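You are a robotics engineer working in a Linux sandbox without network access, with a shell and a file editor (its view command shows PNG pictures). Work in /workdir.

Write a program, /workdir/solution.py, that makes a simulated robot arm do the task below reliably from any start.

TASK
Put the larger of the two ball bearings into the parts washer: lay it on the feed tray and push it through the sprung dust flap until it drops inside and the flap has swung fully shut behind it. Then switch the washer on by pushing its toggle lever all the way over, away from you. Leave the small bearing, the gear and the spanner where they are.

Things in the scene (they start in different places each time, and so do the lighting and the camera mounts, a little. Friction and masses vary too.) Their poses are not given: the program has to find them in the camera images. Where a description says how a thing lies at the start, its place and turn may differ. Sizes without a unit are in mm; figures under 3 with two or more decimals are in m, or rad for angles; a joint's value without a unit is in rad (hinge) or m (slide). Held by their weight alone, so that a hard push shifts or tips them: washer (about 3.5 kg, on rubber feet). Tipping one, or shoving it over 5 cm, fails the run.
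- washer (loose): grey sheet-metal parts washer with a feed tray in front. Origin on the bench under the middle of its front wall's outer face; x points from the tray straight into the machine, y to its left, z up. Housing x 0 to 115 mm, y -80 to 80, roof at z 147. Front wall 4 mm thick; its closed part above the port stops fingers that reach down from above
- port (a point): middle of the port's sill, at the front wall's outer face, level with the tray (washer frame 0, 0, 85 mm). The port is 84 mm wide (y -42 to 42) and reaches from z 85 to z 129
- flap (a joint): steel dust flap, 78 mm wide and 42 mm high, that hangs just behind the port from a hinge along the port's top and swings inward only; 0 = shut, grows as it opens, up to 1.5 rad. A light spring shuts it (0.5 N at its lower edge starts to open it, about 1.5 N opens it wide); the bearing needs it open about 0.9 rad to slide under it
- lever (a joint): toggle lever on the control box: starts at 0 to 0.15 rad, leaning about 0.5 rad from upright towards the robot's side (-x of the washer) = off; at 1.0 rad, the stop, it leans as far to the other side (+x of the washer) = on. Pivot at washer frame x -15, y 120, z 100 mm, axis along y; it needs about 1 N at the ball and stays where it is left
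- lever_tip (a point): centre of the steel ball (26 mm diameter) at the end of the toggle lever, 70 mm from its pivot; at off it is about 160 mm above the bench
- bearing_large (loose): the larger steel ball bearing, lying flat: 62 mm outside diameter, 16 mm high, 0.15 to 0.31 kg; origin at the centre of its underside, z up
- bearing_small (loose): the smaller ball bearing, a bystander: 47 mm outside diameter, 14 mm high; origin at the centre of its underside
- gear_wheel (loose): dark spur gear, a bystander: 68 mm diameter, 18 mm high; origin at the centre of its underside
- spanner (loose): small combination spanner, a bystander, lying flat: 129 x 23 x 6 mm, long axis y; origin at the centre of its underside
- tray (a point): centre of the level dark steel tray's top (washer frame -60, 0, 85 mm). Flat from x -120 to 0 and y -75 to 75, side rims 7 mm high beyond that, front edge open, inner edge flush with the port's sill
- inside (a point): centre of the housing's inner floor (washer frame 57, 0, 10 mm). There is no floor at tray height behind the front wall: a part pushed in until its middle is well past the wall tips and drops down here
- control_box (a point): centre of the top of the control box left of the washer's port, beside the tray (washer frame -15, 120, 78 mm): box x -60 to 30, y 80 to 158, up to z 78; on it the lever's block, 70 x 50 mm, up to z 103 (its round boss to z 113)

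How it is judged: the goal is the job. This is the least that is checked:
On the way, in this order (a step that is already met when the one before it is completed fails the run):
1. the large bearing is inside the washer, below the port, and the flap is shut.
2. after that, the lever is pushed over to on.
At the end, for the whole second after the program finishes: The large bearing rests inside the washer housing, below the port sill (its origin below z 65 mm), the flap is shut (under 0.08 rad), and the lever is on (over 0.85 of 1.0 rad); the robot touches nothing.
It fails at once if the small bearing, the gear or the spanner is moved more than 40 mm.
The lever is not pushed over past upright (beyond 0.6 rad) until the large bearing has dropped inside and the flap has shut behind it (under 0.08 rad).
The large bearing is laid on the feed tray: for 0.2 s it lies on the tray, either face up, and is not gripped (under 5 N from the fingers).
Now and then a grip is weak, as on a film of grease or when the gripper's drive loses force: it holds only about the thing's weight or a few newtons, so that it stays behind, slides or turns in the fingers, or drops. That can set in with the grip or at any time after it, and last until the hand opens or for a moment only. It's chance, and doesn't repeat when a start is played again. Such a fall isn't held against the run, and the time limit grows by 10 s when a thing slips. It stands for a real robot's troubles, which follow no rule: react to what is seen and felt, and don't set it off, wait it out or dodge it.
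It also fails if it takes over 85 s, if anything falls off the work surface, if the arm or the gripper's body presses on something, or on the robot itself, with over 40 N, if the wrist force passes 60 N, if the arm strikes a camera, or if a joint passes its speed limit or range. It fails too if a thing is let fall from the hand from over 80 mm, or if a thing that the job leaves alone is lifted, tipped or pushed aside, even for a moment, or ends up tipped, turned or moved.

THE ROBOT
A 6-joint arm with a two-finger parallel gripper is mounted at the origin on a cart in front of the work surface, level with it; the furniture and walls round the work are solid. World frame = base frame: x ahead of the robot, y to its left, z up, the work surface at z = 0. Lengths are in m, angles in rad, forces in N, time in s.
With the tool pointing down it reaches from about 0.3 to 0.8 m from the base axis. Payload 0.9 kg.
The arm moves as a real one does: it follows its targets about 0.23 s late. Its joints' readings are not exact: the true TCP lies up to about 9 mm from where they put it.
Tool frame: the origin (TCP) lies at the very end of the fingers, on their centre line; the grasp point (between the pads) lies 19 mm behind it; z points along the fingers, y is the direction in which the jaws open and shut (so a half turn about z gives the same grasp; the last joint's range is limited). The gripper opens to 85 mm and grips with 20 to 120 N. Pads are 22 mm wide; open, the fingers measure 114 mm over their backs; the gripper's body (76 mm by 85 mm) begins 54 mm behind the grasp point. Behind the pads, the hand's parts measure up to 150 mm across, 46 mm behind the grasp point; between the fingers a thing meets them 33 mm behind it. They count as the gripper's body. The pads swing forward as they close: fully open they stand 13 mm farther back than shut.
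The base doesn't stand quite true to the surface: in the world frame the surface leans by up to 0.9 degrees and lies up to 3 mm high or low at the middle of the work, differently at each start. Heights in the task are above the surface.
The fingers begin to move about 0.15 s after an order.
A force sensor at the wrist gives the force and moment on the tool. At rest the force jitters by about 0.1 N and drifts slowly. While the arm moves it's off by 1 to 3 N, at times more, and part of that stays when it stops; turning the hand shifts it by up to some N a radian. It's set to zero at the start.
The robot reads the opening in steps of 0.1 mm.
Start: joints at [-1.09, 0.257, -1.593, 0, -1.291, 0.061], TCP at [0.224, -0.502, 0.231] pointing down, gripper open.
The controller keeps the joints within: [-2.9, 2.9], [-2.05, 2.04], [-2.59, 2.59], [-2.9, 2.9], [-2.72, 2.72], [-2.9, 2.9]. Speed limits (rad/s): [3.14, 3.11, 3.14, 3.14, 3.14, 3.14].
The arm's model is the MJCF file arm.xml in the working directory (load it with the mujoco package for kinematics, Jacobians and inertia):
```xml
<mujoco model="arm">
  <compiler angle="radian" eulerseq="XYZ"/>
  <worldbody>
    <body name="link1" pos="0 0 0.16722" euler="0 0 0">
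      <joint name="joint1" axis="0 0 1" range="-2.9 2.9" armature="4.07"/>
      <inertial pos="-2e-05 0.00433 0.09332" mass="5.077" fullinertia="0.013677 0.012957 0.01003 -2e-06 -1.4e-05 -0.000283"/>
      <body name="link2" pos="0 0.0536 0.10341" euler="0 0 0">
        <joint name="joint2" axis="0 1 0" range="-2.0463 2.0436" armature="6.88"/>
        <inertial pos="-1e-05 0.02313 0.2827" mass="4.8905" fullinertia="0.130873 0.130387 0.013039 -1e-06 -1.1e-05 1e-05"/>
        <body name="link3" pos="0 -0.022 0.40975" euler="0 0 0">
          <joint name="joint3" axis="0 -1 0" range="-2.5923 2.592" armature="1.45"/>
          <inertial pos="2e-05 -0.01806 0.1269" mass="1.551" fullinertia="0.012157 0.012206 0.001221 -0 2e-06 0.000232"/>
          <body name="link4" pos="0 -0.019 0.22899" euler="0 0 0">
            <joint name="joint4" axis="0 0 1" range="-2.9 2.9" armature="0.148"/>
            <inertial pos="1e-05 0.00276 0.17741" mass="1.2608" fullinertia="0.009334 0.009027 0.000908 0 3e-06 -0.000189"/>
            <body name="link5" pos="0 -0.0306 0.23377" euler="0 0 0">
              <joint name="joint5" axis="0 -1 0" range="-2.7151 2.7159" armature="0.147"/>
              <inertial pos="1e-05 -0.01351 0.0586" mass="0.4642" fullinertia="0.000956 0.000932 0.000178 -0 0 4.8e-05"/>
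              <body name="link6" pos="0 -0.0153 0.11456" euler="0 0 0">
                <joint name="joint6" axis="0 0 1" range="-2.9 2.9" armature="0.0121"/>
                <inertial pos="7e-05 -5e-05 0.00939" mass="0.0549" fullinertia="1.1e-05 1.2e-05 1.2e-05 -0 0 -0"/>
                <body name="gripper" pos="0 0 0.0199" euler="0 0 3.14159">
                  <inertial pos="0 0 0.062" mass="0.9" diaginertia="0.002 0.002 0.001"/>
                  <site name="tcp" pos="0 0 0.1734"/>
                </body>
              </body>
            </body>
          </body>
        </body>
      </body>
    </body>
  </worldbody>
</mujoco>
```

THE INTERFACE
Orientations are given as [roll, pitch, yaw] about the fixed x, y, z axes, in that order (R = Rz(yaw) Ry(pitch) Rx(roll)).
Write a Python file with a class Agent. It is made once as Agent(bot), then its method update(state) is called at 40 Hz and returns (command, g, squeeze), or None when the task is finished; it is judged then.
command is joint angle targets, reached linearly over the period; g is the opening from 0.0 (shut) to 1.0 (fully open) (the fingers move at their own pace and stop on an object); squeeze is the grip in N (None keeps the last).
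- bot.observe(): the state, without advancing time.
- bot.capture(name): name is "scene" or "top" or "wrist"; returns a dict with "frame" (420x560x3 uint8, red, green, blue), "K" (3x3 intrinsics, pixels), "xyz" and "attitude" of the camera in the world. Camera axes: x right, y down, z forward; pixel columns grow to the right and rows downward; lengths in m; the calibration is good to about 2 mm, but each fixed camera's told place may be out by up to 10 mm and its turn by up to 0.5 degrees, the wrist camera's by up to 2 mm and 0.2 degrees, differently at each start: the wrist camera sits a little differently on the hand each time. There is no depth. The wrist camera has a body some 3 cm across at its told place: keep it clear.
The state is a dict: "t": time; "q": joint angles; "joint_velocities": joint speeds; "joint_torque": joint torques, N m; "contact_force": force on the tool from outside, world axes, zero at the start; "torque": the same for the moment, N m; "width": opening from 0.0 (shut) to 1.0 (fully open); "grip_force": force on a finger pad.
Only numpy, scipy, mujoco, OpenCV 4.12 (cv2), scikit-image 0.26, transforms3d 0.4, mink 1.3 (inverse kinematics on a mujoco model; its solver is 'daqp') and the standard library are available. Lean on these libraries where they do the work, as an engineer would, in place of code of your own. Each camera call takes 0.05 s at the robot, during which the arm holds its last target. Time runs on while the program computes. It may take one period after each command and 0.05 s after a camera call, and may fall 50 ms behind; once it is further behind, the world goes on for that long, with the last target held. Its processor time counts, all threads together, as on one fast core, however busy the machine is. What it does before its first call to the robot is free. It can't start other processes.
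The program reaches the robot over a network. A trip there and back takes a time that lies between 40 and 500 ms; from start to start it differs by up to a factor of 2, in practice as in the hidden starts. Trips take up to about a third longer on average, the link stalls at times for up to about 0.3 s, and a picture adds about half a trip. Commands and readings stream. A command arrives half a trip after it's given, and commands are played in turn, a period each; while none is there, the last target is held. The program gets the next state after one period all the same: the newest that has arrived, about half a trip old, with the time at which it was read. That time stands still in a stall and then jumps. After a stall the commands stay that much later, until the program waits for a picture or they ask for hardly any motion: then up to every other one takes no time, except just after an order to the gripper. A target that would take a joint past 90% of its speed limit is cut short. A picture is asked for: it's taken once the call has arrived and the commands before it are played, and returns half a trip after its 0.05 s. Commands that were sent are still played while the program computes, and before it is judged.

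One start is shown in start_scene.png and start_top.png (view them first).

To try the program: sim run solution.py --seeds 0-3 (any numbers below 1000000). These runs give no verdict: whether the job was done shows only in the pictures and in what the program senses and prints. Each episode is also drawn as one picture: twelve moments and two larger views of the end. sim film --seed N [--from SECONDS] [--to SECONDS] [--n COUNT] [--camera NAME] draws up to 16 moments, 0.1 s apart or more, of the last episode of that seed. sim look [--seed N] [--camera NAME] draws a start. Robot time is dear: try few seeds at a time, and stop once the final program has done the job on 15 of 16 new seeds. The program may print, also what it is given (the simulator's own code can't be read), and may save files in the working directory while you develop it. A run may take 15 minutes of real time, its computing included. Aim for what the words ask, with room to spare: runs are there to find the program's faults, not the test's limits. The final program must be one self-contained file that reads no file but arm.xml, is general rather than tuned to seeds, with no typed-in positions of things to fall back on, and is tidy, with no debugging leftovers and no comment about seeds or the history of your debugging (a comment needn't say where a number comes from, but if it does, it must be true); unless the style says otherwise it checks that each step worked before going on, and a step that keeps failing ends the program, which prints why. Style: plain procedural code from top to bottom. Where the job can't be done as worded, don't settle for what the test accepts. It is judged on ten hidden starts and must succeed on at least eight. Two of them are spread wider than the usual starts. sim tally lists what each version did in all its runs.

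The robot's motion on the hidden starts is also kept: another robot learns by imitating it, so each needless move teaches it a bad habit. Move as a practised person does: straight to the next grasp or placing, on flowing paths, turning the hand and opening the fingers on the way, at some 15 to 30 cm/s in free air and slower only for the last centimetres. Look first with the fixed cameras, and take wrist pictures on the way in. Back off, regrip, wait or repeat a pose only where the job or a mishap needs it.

View /workdir/start_scene.png

View /workdir/start_top.png

```bash
cd /workdir; ls -la; sim --help; sim run --help; sim look --help; sim film --help; nproc
```

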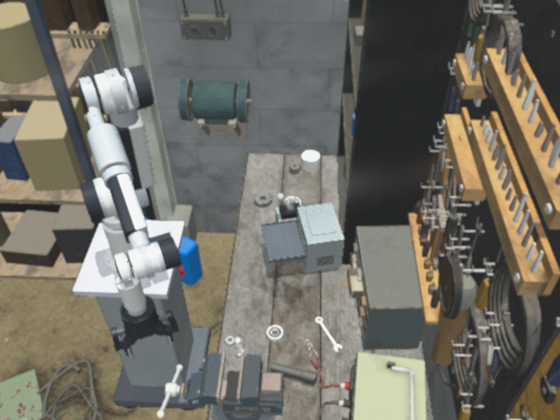

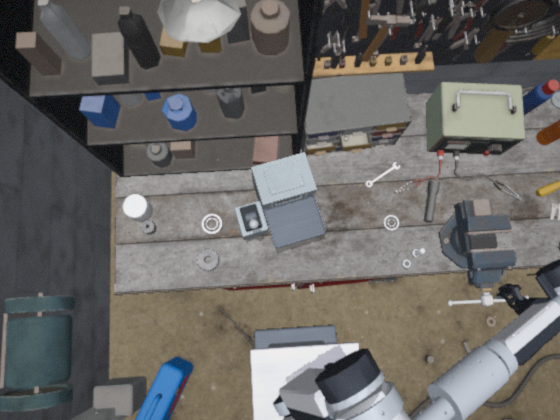

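```text
total 744
drwxr-xr-x  3 agent agent   4096 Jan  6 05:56 .
drwxr-xr-x 23 root  root    4096 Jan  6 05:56 ..
-rw-r--r--  1 agent agent   2078 Jan  1  1970 arm.xml
drwxr-xr-x  2 agent agent   4096 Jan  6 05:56 pics
-rw-r--r--  1 agent agent 366835 Jan  1  1970 start_scene.png
-rw-r--r--  1 agent agent 372756 Jan  1  1970 start_top.png
usage: sim [-h] {run,look,film,tally} ...

positional arguments:
  {run,look,film,tally}

options:
  -h, --help            show this help message and exit
usage: sim run [-h] [--seeds SEEDS] [--film] program

positional arguments:
  program

options:
  -h, --help     show this help message and exit
  --seeds SEEDS
  --film
usage: sim look [-h] [--seed SEED] [--camera CAMERA]

options:
  -h, --help       show this help message and exit
  --seed SEED
  --camera CAMERA
usage: sim film [-h] [--seed SEED] [--from START] [--to STOP] [--n N]
                [--camera CAMERA]

options:
  -h, --help       show this help message and exit
  --seed SEED
  --from START
  --to STOP
  --n N
  --camera CAMERA
4
```

```bash
cd /workdir; sim look --seed 1; sim look --seed 1 --camera top; sim look --seed 1 --camera wrist; ls -la pics; sim tally; python -c "import sys;print(sys.version)"; pip list 2>/dev/null | head -60
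```

```text
picture: /workdir/pics/look_1.png
picture: /workdir/pics/look_2.png
picture: /workdir/pics/look_3.png
total 1088
drwxr-xr-x 2 agent agent   4096 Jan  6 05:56 .
drwxr-xr-x 3 agent agent   4096 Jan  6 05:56 ..
-rw-r--r-- 1 agent agent 366405 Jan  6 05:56 look_1.png
-rw-r--r-- 1 agent agent 368391 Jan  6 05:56 look_2.png
-rw-r--r-- 1 agent agent 365363 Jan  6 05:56 look_3.png
no runs yet
3.13.15 (main, Aug  5 2026, 12:25:43) [GCC 15.3.0]
```

View /workdir/pics/look_1.png

View /workdir/pics/look_2.png

View /workdir/pics/look_3.png

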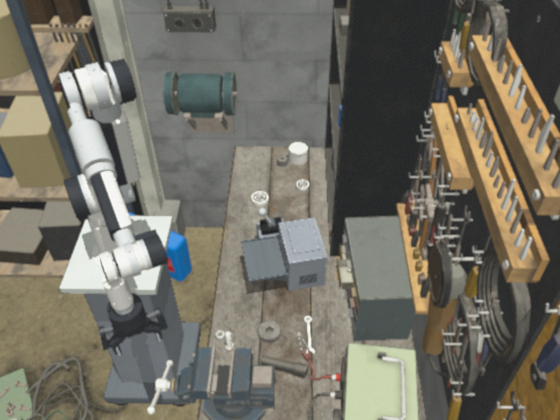

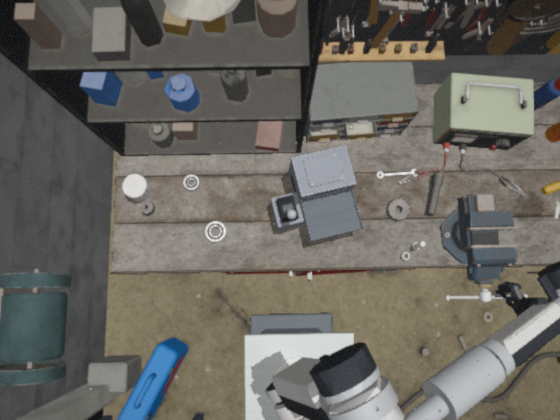

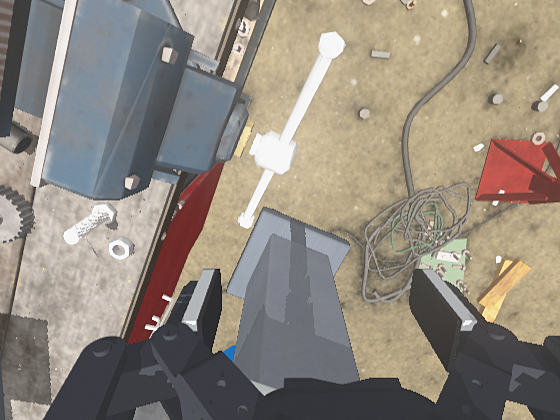

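```bash
cd /workdir; mkdir -p data dev; cat > dev/cap.py <<'E'
import numpy as np, pickle, os, time
class Agent:
    def __init__(s, bot):
        s.bot=bot
        st=bot.observe()
        d={'state':st}
        for n in ('top','scene','wrist'):
            d[n]=bot.capture(n); print(n,d[n]['K'].tolist() if hasattr(d[n]['K'],'tolist') else d[n]['K'],d[n]['xyz'],d[n]['attitude'],bot.observe()['t'])
        print(st, d['top'].keys())
        k=len([f for f in os.listdir('/workdir/data') if f.startswith('cap')])
        pickle.dump(d,open('/workdir/data/cap%d_%d.pkl'%(k,int(abs(d['top']['xyz'][0])*1e6)),'wb'))
    def update(s,state): return None
E
time sim run dev/cap.py --seeds 0-3; ls data pics; sim tally
```

```text
seed 0: ran (1.92 s)
  peaks (forces smoothed over 0.04 s; joint_speed as a share of its limit): {'wrist_N': 0.07, 'joint_speed': 0.0}
  printed:
    top [[465.24817796440783, 0.0, 278.16536996666065], [0.0, 465.24817796440783, 203.9030565075808], [0.0, 0.0, 1.0]] [0.28580385 0.06867691 1.41207726] [-2.94264342  0.00763992 -1.5783219 ] 0.1583
    scene [[553.9202471716193, 0.0, 286.22235361326057], [0.0, 553.9202471716193, 210.9903685892606], [0.0, 0.0, 1.0]] [ 0.56593966 -1.23075255  1.36921973] [-2.33778868  0.02433127  0.01627192] 0.3583
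    wrist [[331.6605717515358, 0.0, 278.5802595401208], [0.0, 331.6605717515358, 201.0569835369413], [0.0, 0.0, 1.0]] [ 0.27509673 -0.57185171  0.37452214] [ 2.81016320e+00  3.99399819e-04 -2.72251369e+00] 0.575
    {'t': 0.0, 'q': array([-1.09039894e+00,  2.57654261e-01, -1.59394945e+00,  6.91861528e-05,
           -1.29109876e+00,  6.05956159e-02]), 'joint_velocities': array([ 0.00112232, -0.00086269, -0.00237679, -0.00083345, -0.00325897,
           -0.00057116]), 'joint_torque': array([-9.06726143e-02, -2.04960246e+01,  1.67258299e+01, -5.83563281e-01,
           -1.07853662e-02,  4.50052366e-03]), 'contact_force': array([0., 0., 0.]), 'torque': array([-3.10852018e-05, -4.37378720e-04,  2.64574936e-04]), 'grip_force': 0.0, 'width': 1.0000819672131147} dict_keys(['frame', 'K', 'xyz', 'attitude'])
seed 1: ran (1.95 s)
  peaks (forces smoothed over 0.04 s; joint_speed as a share of its limit): {'wrist_N': 0.03, 'joint_speed': 0.0}
  printed:
    top [[465.24817796440783, 0.0, 278.16536996666065], [0.0, 465.24817796440783, 203.9030565075808], [0.0, 0.0, 1.0]] [0.29769117 0.07243723 1.40447508] [-2.97882914e+00 -1.86615338e-03 -1.58966371e+00] 0.1583
    scene [[553.9202471716193, 0.0, 286.22235361326057], [0.0, 553.9202471716193, 210.9903685892606], [0.0, 0.0, 1.0]] [ 0.60057965 -1.19859198  1.37631001] [-2.35037532  0.01224599  0.020686  ] 0.375
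    wrist [[331.6605717515358, 0.0, 278.5802595401208], [0.0, 331.6605717515358, 201.0569835369413], [0.0, 0.0, 1.0]] [ 0.27500304 -0.57168894  0.37418195] [ 2.80952261e+00  3.56853950e-04 -2.72252158e+00] 0.6
    {'t': 0.0, 'q': array([-1.09040551e+00,  2.57657593e-01, -1.59396793e+00,  6.40087037e-05,
           -1.29109754e+00,  6.06009078e-02]), 'joint_velocities': array([-0.00028573,  0.00060362, -0.0023123 , -0.00099124,  0.00198457,
            0.00232877]), 'joint_torque': array([ 2.35394345e-01, -2.05726536e+01,  1.28507972e+01, -5.52739943e-01,
           -2.66935448e-03,  1.05486205e-02]), 'contact_force': array([0., 0., 0.]), 'torque': array([0.00506947, 0.00337945, 0.00191023]), 'grip_force': 0.0, 'width': 1.0000819672131147} dict_keys(['frame', 'K', 'xyz', 'attitude'])
seed 2: ran (1.88 s)
  peaks (forces smoothed over 0.04 s; joint_speed as a share of its limit): {'wrist_N': 0.02, 'joint_speed': 0.0}
  printed:
    top [[465.24817796440783, 0.0, 278.16536996666065], [0.0, 465.24817796440783, 203.9030565075808], [0.0, 0.0, 1.0]] [0.26625965 0.04692094 1.43353729] [-2.94315082  0.01999373 -1.60032327] 0.1417
    scene [[553.9202471716193, 0.0, 286.22235361326057], [0.0, 553.9202471716193, 210.9903685892606], [0.0, 0.0, 1.0]] [ 0.5560007 -1.2306638  1.3680096] [-2.34213145 -0.00879624  0.03430273] 0.3333
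    wrist [[331.6605717515358, 0.0, 278.5802595401208], [0.0, 331.6605717515358, 201.0569835369413], [0.0, 0.0, 1.0]] [ 0.27500834 -0.57168639  0.37418341] [ 2.80952461e+00  3.61151891e-04 -2.72251245e+00] 0.5417
    {'t': 0.0, 'q': array([-1.09039216e+00,  2.57654060e-01, -1.59396732e+00,  7.00713499e-05,
           -1.29110077e+00,  6.06027984e-02]), 'joint_velocities': array([-0.00081276, -0.00105999,  0.0018206 ,  0.00086978,  0.00155587,
           -0.00202618]), 'joint_torque': array([-1.65686341e-01, -2.61399080e+01,  1.28627426e+01, -5.90651240e-01,
           -7.85212288e-03, -8.11563888e-03]), 'contact_force': array([0., 0., 0.]), 'torque': array([-7.78220865e-05,  7.36482955e-04,  5.55376974e-04]), 'grip_force': 0.0, 'width': 1.0000819672131147} dict_keys(['frame', 'K', 'xyz', 'attitude'])
seed 3: ran (1.87 s)
  peaks (forces smoothed over 0.04 s; joint_speed as a share of its limit): {'wrist_N': 0.04, 'joint_speed': 0.0}
  printed:
    top [[465.24817796440783, 0.0, 278.16536996666065], [0.0, 465.24817796440783, 203.9030565075808], [0.0, 0.0, 1.0]] [0.2635969  0.05551242 1.42274653] [-2.94471717  0.00729425 -1.58286982] 0.15
    scene [[553.9202471716193, 0.0, 286.22235361326057], [0.0, 553.9202471716193, 210.9903685892606], [0.0, 0.0, 1.0]] [ 0.54989838 -1.20974542  1.37903061] [-2.34874028 -0.03415213  0.05387062] 0.3333
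    wrist [[331.6605717515358, 0.0, 278.5802595401208], [0.0, 331.6605717515358, 201.0569835369413], [0.0, 0.0, 1.0]] [ 0.27501293 -0.57168443  0.37418072] [ 2.80952269e+00  3.62636878e-04 -2.72250922e+00] 0.525
    {'t': 0.0, 'q': array([-1.09039058e+00,  2.57658778e-01, -1.59396919e+00,  7.12707677e-05,
           -1.29109240e+00,  6.05998118e-02]), 'joint_velocities': array([-0.00144524,  0.00134329,  0.00058978,  0.00117638, -0.00131509,
           -0.001422  ]), 'joint_torque': array([-2.99617837e-01, -2.64769764e+01,  1.28003465e+01, -5.91586052e-01,
           -2.44006948e-02, -1.59296949e-03]), 'contact_force': array([0., 0., 0.]), 'torque': array([-0.00399091,  0.00062509,  0.00304237]), 'grip_force': 0.0, 'width': 1.0000819672131147} dict_keys(['frame', 'K', 'xyz', 'attitude'])
4 run
data:
cap0_297691.pkl
cap1_266259.pkl
cap2_285803.pkl
cap3_263596.pkl

pics:
look_1.png
look_2.png
look_3.png
version 1, dev/cap.py: 4 runs, on seeds 0-3; peak wrist force 0 N, highest fall 0 mm, largest shift of a thing to be left alone 0 mm
The program as it stands hasn't run.

real	0m6.962s
user	0m0.023s
sys	0m0.011s
```

```bash
cd /workdir; sed -i 's/; print(n,d.*$//; /print(st/d' dev/cap.py; sim run dev/cap.py --seeds 4-23 | grep -c ran; ls data | wc -l
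cat > dev/mont.py <<'E'
import pickle,glob,cv2,numpy as np,sys
from transforms3d.euler import euler2mat
def rect(c,z=0,x=(0.3,0.85),y=(-0.5,0.55),res=0.002):
    xs=np.arange(x[1],x[0],-res);ys=np.arange(y[1],y[0],-res)
    X,Y=np.meshgrid(xs,ys,indexing='ij');P=np.stack([X,Y,X*0+z],-1)
    R=euler2mat(*c['attitude']);p=(P-c['xyz'])@R@np.array(c['K']).T
    return cv2.remap(c['frame'],(p[...,0]/p[...,2]).astype('f4'),(p[...,1]/p[...,2]).astype('f4'),cv2.INTER_CUBIC)[...,::-1].copy()
if __name__=='__main__':
  fs=sorted(glob.glob('data/cap*'))
  for k in range(2):
    ims=[rect(pickle.load(open(f,'rb'))['top']) for f in fs[k*12:k*12+12]]
    cv2.imwrite('pics/m%d.png'%k,np.vstack([np.hstack(ims[i:i+3]) for i in range(0,12,3)]))
E
python dev/mont.py
```

View /workdir/pics/m0.png

View /workdir/pics/m1.png

```text
20
24
```

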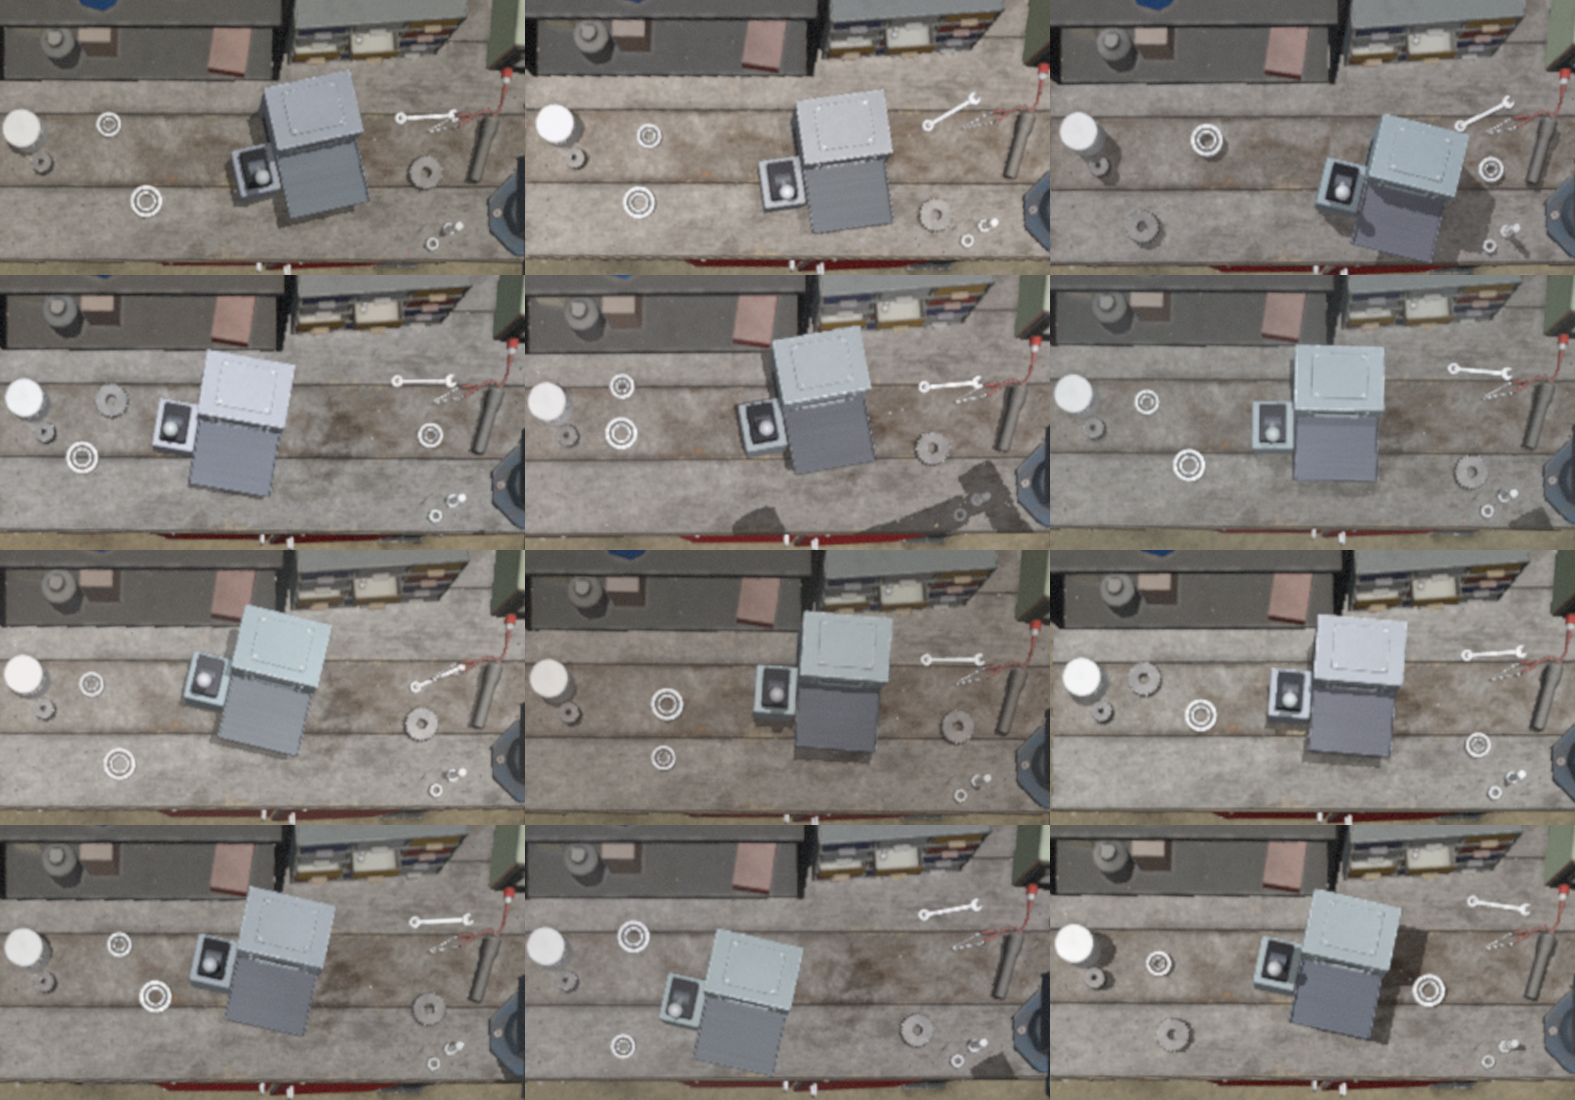

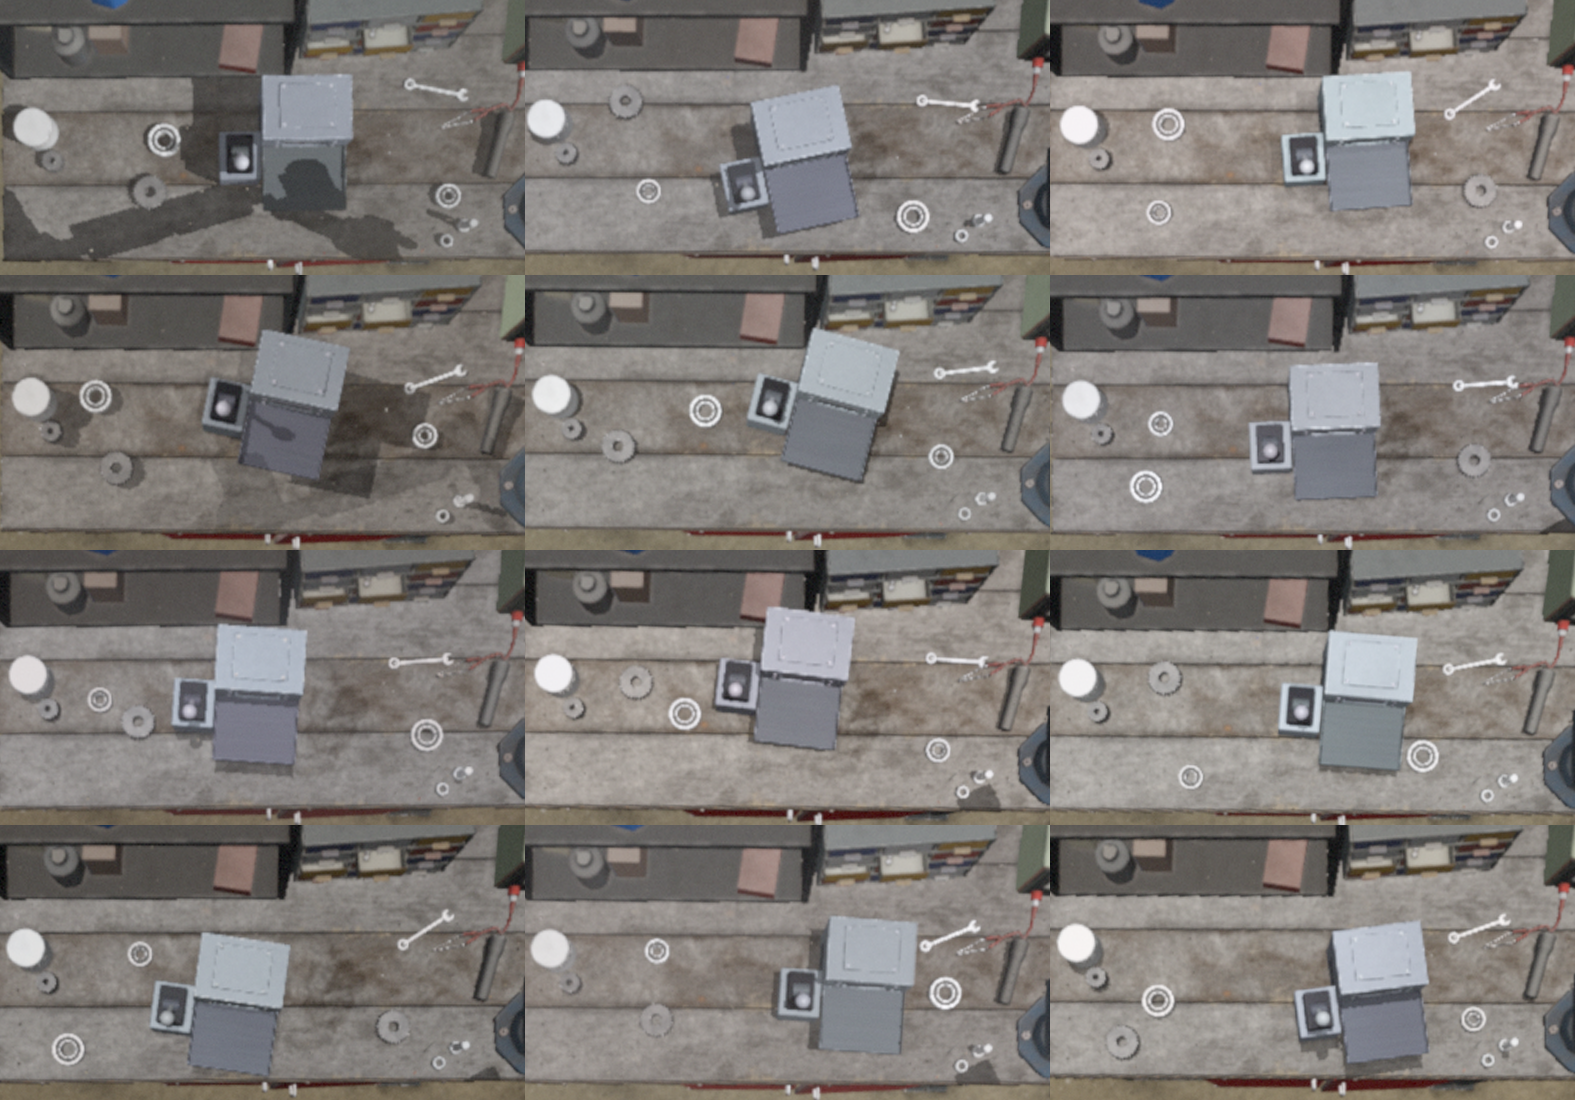

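```bash
cd /workdir; cat > dev/coarse.py <<'E'
import pickle,glob,cv2,numpy as np,time
from transforms3d.euler import euler2mat
def project(c,P):
    p=(P-c['xyz'])@euler2mat(*c['attitude'])@np.array(c['K']).T
    return p[...,:2]/p[...,2:]
RES=0.0025
XS=np.arange(0.25,0.85,RES);YS=np.arange(-0.55,0.6,RES)
def plan(c,z):
    X,Y=np.meshgrid(XS,YS,indexing='ij')
    uv=project(c,np.stack([X,Y,X*0+z],-1)).astype('f4')
    return cv2.remap(c['frame'],uv,None,cv2.INTER_CUBIC,borderMode=cv2.BORDER_REPLICATE).astype('f4')
RECTS=[(0,.115,-.08,.08,.147),(-.12,0,-.078,.078,.09),(-.06,.03,.08,.158,.078),(-.05,.02,.095,.145,.103)]
def washer(c):
    G=[]
    for r in RECTS:
        L=np.log(cv2.GaussianBlur(plan(c,r[4]),(0,0),0.9)+15)
        G.append((cv2.Sobel(L,-1,0,1)/8,cv2.Sobel(L,-1,1,0)/8))
    best=[]
    for yaw in np.arange(-0.8,0.81,0.04):
        co,si=np.cos(yaw),np.sin(yaw);S=0
        for (x0,x1,y0,y1,z),(gx,gy) in zip(RECTS,G):
            a=np.abs(gx*co+gy*si).max(2);b=np.abs(-gx*si+gy*co).max(2)
            e=np.minimum(a,.06)-np.minimum(b,.06)
            k=np.zeros((161,161),'f4')
            for sg,p,q in ((1,(x0,y0),(x0,y1)),(1,(x1,y0),(x1,y1)),(-1,(x0,y0),(x1,y0)),(-1,(x0,y1),(x1,y1))):
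                P=np.linspace(p,q,40)@np.array([[co,si],[-si,co]])
                ij=np.rint(P/RES).astype(int)+80
                np.add.at(k,(ij[:,0],ij[:,1]),sg)
            S=S+cv2.filter2D(e,-1,k,borderType=cv2.BORDER_CONSTANT)
        i,j=np.unravel_index(S.argmax(),S.shape);best.append((S.max(),XS[i],YS[j],yaw))
    b=max(best); far=max([q[0] for q in best if np.hypot(q[1]-b[1],q[2]-b[2])>.03]+[0])
    return b,far
if __name__=='__main__':
  for f in sorted(glob.glob('data/cap*')):
    d=pickle.load(open(f,'rb'));t=time.process_time();b,far=washer(d['top']);print(f,np.round(b,3),far,time.process_time()-t)
  d=pickle.load(open(sorted(glob.glob('data/cap*'))[0],'rb'))
  cv2.imwrite('pics/z.png',np.hstack([cv2.resize(d[n]['frame'][...,::-1],None,fx=2,fy=2,interpolation=cv2.INTER_CUBIC)[:,150:950] for n in('top','scene')]))
  print(d['top']['xyz'],d['scene']['xyz'])
E
python dev/coarse.py
```

View /workdir/pics/z.png

```text
data/cap0_297691.pkl [21.792  0.538 -0.073  0.2  ] 9.644677658315771 3.4699331640000004
data/cap10_265169.pkl [22.293  0.505 -0.078  0.12 ] 9.527209927767725 3.3180193699999996
data/cap11_249523.pkl [22.984  0.453 -0.145 -0.24 ] 8.90482380390167 3.213791649000001
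data/cap12_247335.pkl [22.525  0.53   0.072 -0.16 ] 8.704268257837153 3.2213697660000005
data/cap13_248407.pkl [20.787  0.568 -0.04   0.16 ] 9.31273734731876 3.436479752000002
data/cap14_294961.pkl [ 2.4976e+01  5.5300e-01 -1.8000e-02  0.0000e+00] 8.552687569820726 3.2702721210000014
data/cap15_260888.pkl [ 2.4039e+01  5.6000e-01  1.0000e-02 -2.4000e-01] 8.885919604301453 3.515917322
data/cap16_272669.pkl [23.515  0.56  -0.068 -0.08 ] 6.731270216378304 2.949947826999999
data/cap17_256765.pkl [21.065  0.55  -0.048 -0.08 ] 6.768679850051209 3.0675174279999986
data/cap18_236829.pkl [21.672  0.548 -0.    -0.2  ] 8.623385084867476 3.1976726889999973
data/cap19_253823.pkl [21.19   0.473  0.105 -0.24 ] 9.152919214677684 3.164681295000001
data/cap1_266259.pkl [21.052  0.548 -0.028 -0.2  ] 8.354400168657302 3.3369827130000047
data/cap20_276343.pkl [21.932  0.543 -0.05   0.   ] 6.804836960640274 3.333847923999997
data/cap21_300693.pkl [ 2.133e+01  5.130e-01 -5.000e-03  2.000e-01] 9.29134021309856 3.066501051000003
data/cap22_291002.pkl [21.889  0.548 -0.073  0.08 ] 9.280723730875678 3.1636772040000025
data/cap23_257735.pkl [22.211  0.563 -0.023 -0.2  ] 8.764553153671075 3.0821806920000014
data/cap2_285803.pkl [21.92   0.568 -0.063 -0.24 ] 8.503335413402914 3.148302295999997
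data/cap3_263596.pkl [ 2.3641e+01  5.1500e-01 -1.0000e-02  4.0000e-02] 8.512311178872135 3.1487559189999956
data/cap4_280296.pkl [21.394  0.538  0.037 -0.04 ] 6.258360343115003 3.2407382580000004
data/cap5_259350.pkl [ 2.0857e+01  5.6500e-01  2.0000e-03 -1.2000e-01] 8.311233717756204 3.2892191700000026
data/cap6_295598.pkl [25.038  0.528 -0.068 -0.08 ] 7.4476706680040685 3.1001138029999993
data/cap7_270744.pkl [20.465  0.473  0.077 -0.16 ] 8.232803587239095 3.1540140359999924
data/cap8_286498.pkl [22.779  0.508 -0.118 -0.08 ] 6.206098192400396 3.235879585999996
data/cap9_273490.pkl [23.551  0.495 -0.1    0.12 ] 9.297994607586784 3.4626434510000053
[0.29769117 0.07243723 1.40447508] [ 0.60057965 -1.19859198  1.37631001]
```

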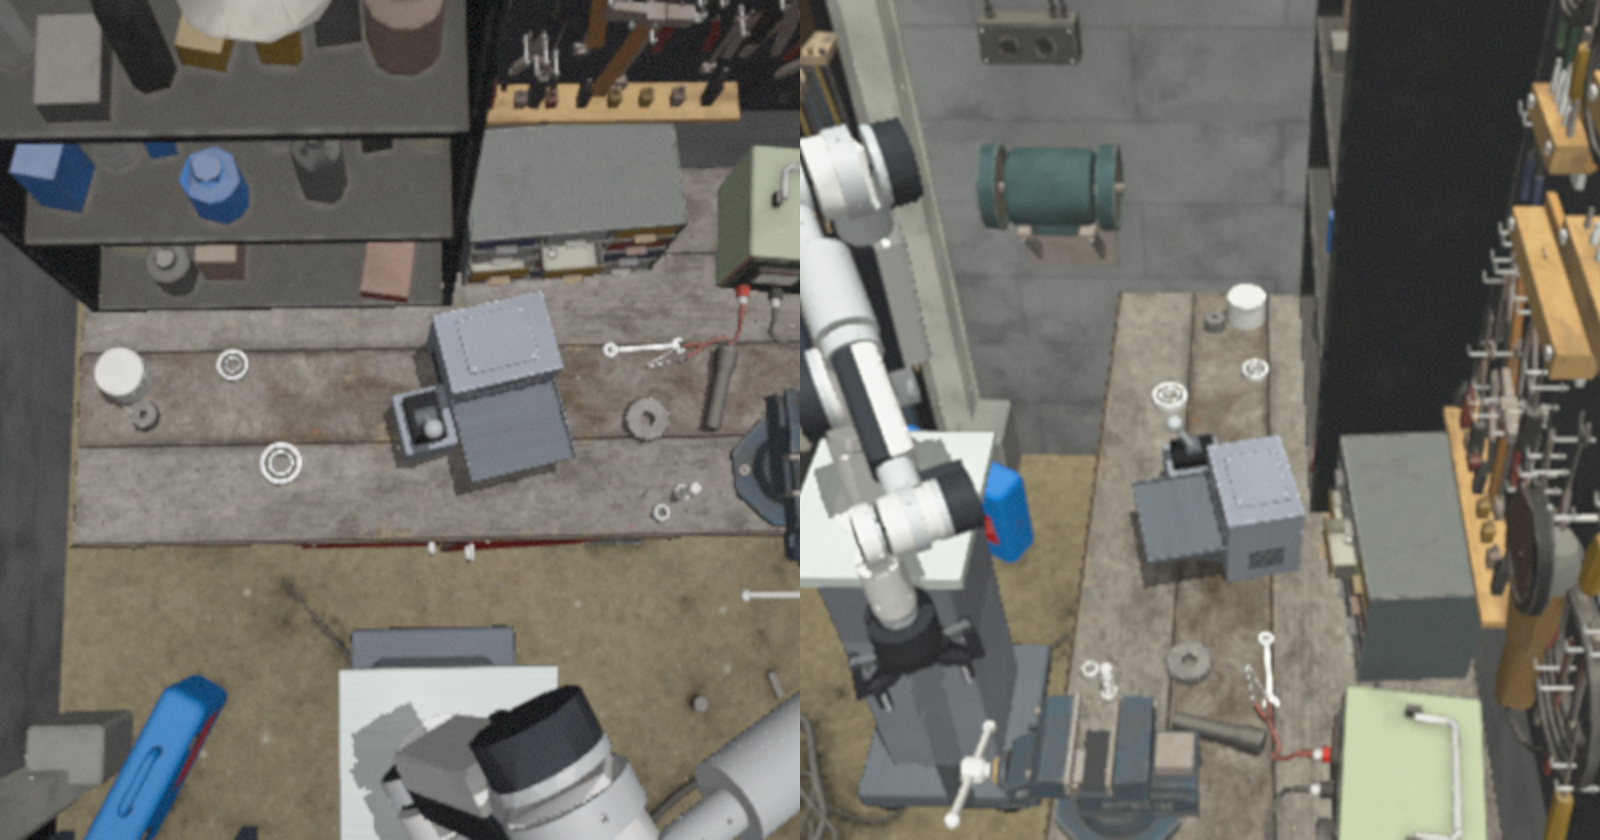

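```bash
cd /workdir; cat > dev/geo.py <<'E'
import pickle,glob,cv2,numpy as np,mujoco,mink,time
from transforms3d.euler import euler2mat
from coarse import *
np.set_printoptions(precision=4,suppress=True)
m=mujoco.MjModel.from_xml_path('arm.xml');D=mujoco.MjData(m)
fs=sorted(glob.glob('data/cap*'))
for f in fs[:4]:
    d=pickle.load(open(f,'rb'));D.qpos[:]=d['state']['q'];mujoco.mj_kinematics(m,D)
    R=D.site_xmat[0].reshape(3,3);p=D.site_xpos[0]
    print((d['wrist']['xyz']-p)@R);
print(R,R.T@euler2mat(*d['wrist']['attitude']))
d=pickle.load(open(fs[0],'rb'))
def ray(c,u,v): return np.array(c['xyz']),euler2mat(*c['attitude'])@np.linalg.solve(c['K'],[u,v,1])
o,r=ray(d['top'],(450+150)/2,305/2);print(o-r*o[2]/r[2])
o,r=ray(d['scene'],(1318-800+150)/2,512/2);print(o-r*o[2]/r[2])
o,r=ray(d['scene'],(1350-800+150)/2,0/2);print(o+r*(0.05-o[1])/r[1])
o,r=ray(d['top'],(300+150)/2,545/2);print('edge',o-r*o[2]/r[2])
# ring
def tmpl(R):
    g=np.arange(-16*4-1.5,16*4+2)*RES/4;r=np.hypot(*np.meshgrid(g,g))/R
    t=((r>.83)&(r<1))+0.8*((r>.46)&(r<.63))+.25*((r>=.63)&(r<=.83))
    return cv2.GaussianBlur(cv2.resize(t.astype('f4'),(33,33),interpolation=cv2.INTER_AREA),(0,0),.8)
crops=[]
for f in fs:
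    d=pickle.load(open(f,'rb'));I=plan(d['top'],.016);g=I.mean(2);out=[]
    for R in(.031,.0235):
        S=cv2.matchTemplate(g,tmpl(R),cv2.TM_CCOEFF_NORMED);i,j=np.unravel_index(S.argmax(),S.shape)
        s=S.max();S[max(i-8,0):i+8,max(j-8,0):j+8]=0;out+=[s,S.max(),XS[i+16],YS[j+16]]
        crops.append(cv2.resize(I[i:i+33,j:j+33,::-1],None,fx=4,fy=4,interpolation=cv2.INTER_CUBIC))
    print(np.array(out))
cv2.imwrite('pics/z.png',np.vstack([np.hstack(crops[i:i+12]) for i in range(0,48,12)]))
E
PYTHONPATH=dev python dev/geo.py
```

View /workdir/pics/z.png

```text
Traceback (most recent call last):
  File "/workdir/dev/geo.py", line 1, in <module>
    import pickle,glob,cv2,numpy as np,mujoco,mink,time
ModuleNotFoundError: No module named 'cv2'
```

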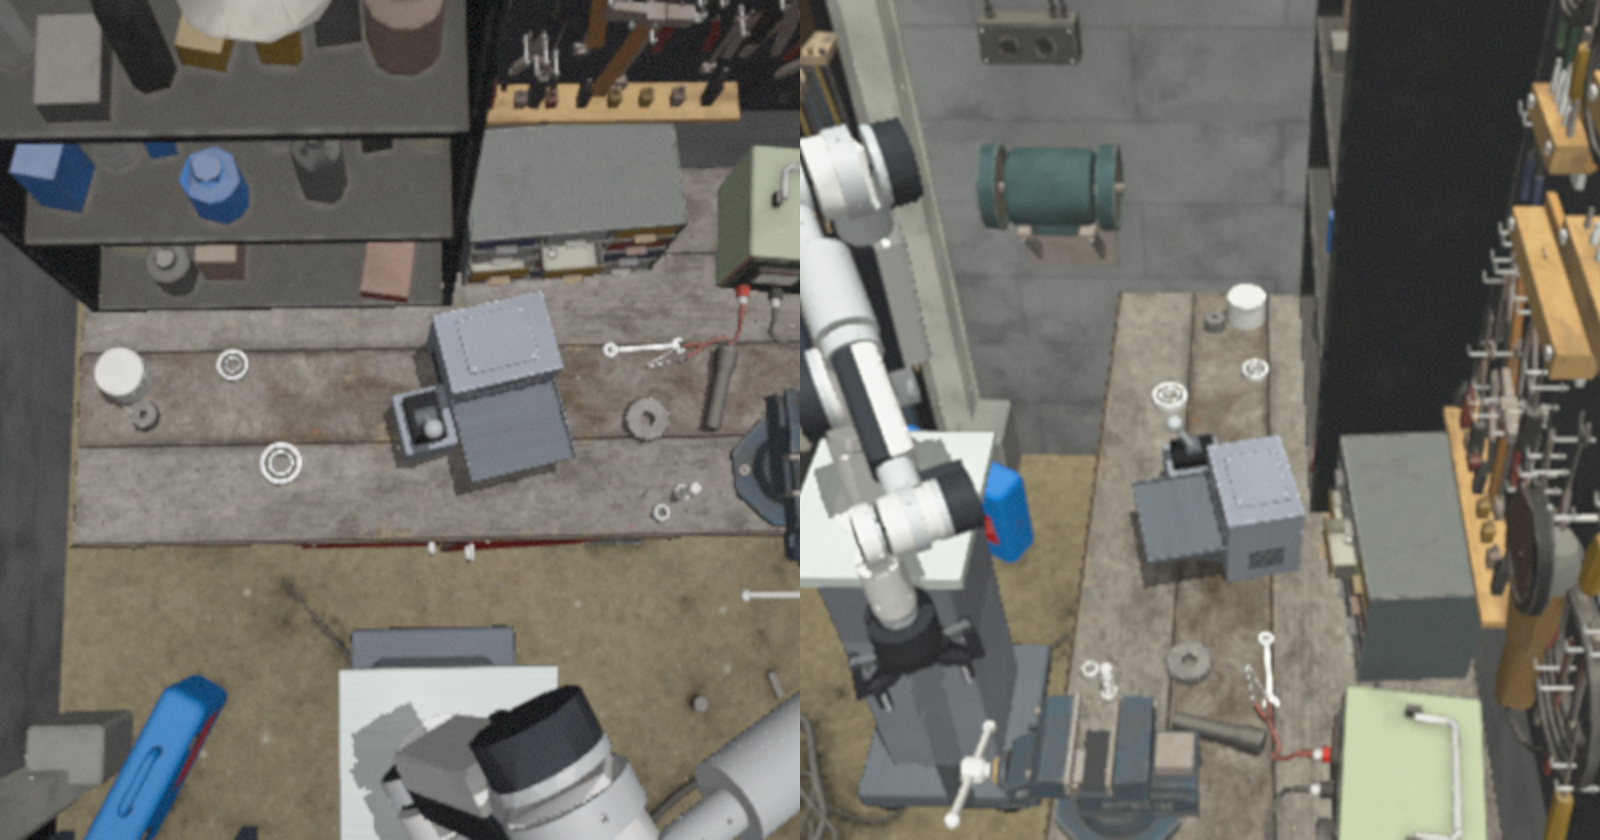

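```bash
cd /workdir; python dev/geo.py
```

View /workdir/pics/z.png

```text
[ 0.0843 -0.0181 -0.1435]
[ 0.0843 -0.0181 -0.1435]
[ 0.0843 -0.0181 -0.1435]
[ 0.0844 -0.0181 -0.1438]
[[ 0.4076 -0.9132 -0.0005]
 [-0.9132 -0.4076  0.001 ]
 [-0.0011  0.     -1.    ]] [[-0.0007 -0.9459 -0.3244]
 [ 1.     -0.0005 -0.0006]
 [ 0.0004 -0.3244  0.9459]]
[ 0.6893 -0.0056  0.    ]
[ 0.7151 -0.0142  0.    ]
[0.7146 0.05   0.8246]
edge [0.3236 0.2281 0.    ]
[0.8346 0.7046 0.4475 0.255  0.7933 0.6084 0.6    0.33  ]
[0.7547 0.6789 0.445  0.32   0.7578 0.5888 0.575  0.3   ]
[ 0.8751  0.705   0.5675  0.235   0.8033  0.5745  0.51   -0.3275]
[ 0.8363  0.6931  0.4825  0.3825  0.8522  0.6032  0.5275 -0.305 ]
[0.8991 0.6851 0.5325 0.355  0.764  0.6309 0.625  0.3525]
[0.8738 0.7149 0.4675 0.27   0.826  0.6125 0.5925 0.355 ]
[0.7949 0.7191 0.4225 0.31   0.7496 0.62   0.58   0.365 ]
[0.9091 0.6928 0.54   0.265  0.7083 0.58   0.4325 0.2725]
[ 0.885   0.6824  0.5175  0.2475  0.7364  0.5869  0.46   -0.3025]
[0.9194 0.6897 0.505  0.2375 0.8122 0.5988 0.6075 0.31  ]
[0.868  0.6968 0.6225 0.33   0.7656 0.627  0.4075 0.3525]
[ 0.8548  0.6713  0.5175 -0.205   0.6949  0.5799  0.57    0.3325]
[ 0.7949  0.7229  0.5675  0.22    0.7818  0.7008  0.4575 -0.3425]
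[ 0.9113  0.6797  0.4175 -0.2225  0.647   0.5981  0.4675  0.3   ]
[0.8528 0.6725 0.6    0.3125 0.6135 0.5867 0.7625 0.4175]
[ 0.9035  0.694   0.605   0.3575  0.8579  0.6088  0.5275 -0.295 ]
[ 0.882   0.6799  0.5775  0.19    0.8235  0.5679  0.485  -0.2775]
[0.8894 0.6956 0.425  0.355  0.8093 0.5989 0.55   0.3275]
[ 0.8628  0.685   0.48   -0.3     0.7324  0.5992  0.55    0.3475]
[ 0.8948  0.6781  0.52    0.23    0.7058  0.6049  0.4475 -0.2725]
[ 0.8838  0.6822  0.4375 -0.1925  0.6245  0.6125  0.3975  0.2675]
[0.7818 0.6754 0.4    0.4125 0.7542 0.6003 0.59   0.2675]
[ 0.9396  0.6893  0.5125 -0.2875  0.8097  0.6445  0.595   0.285 ]
[ 0.8493  0.6874  0.4975  0.3325  0.7264  0.5695  0.46   -0.2925]
[ WARN:0@0.670] global loadsave.cpp:1063 imwrite_ Unsupported depth image for selected encoder is fallbacked to CV_8U.
```

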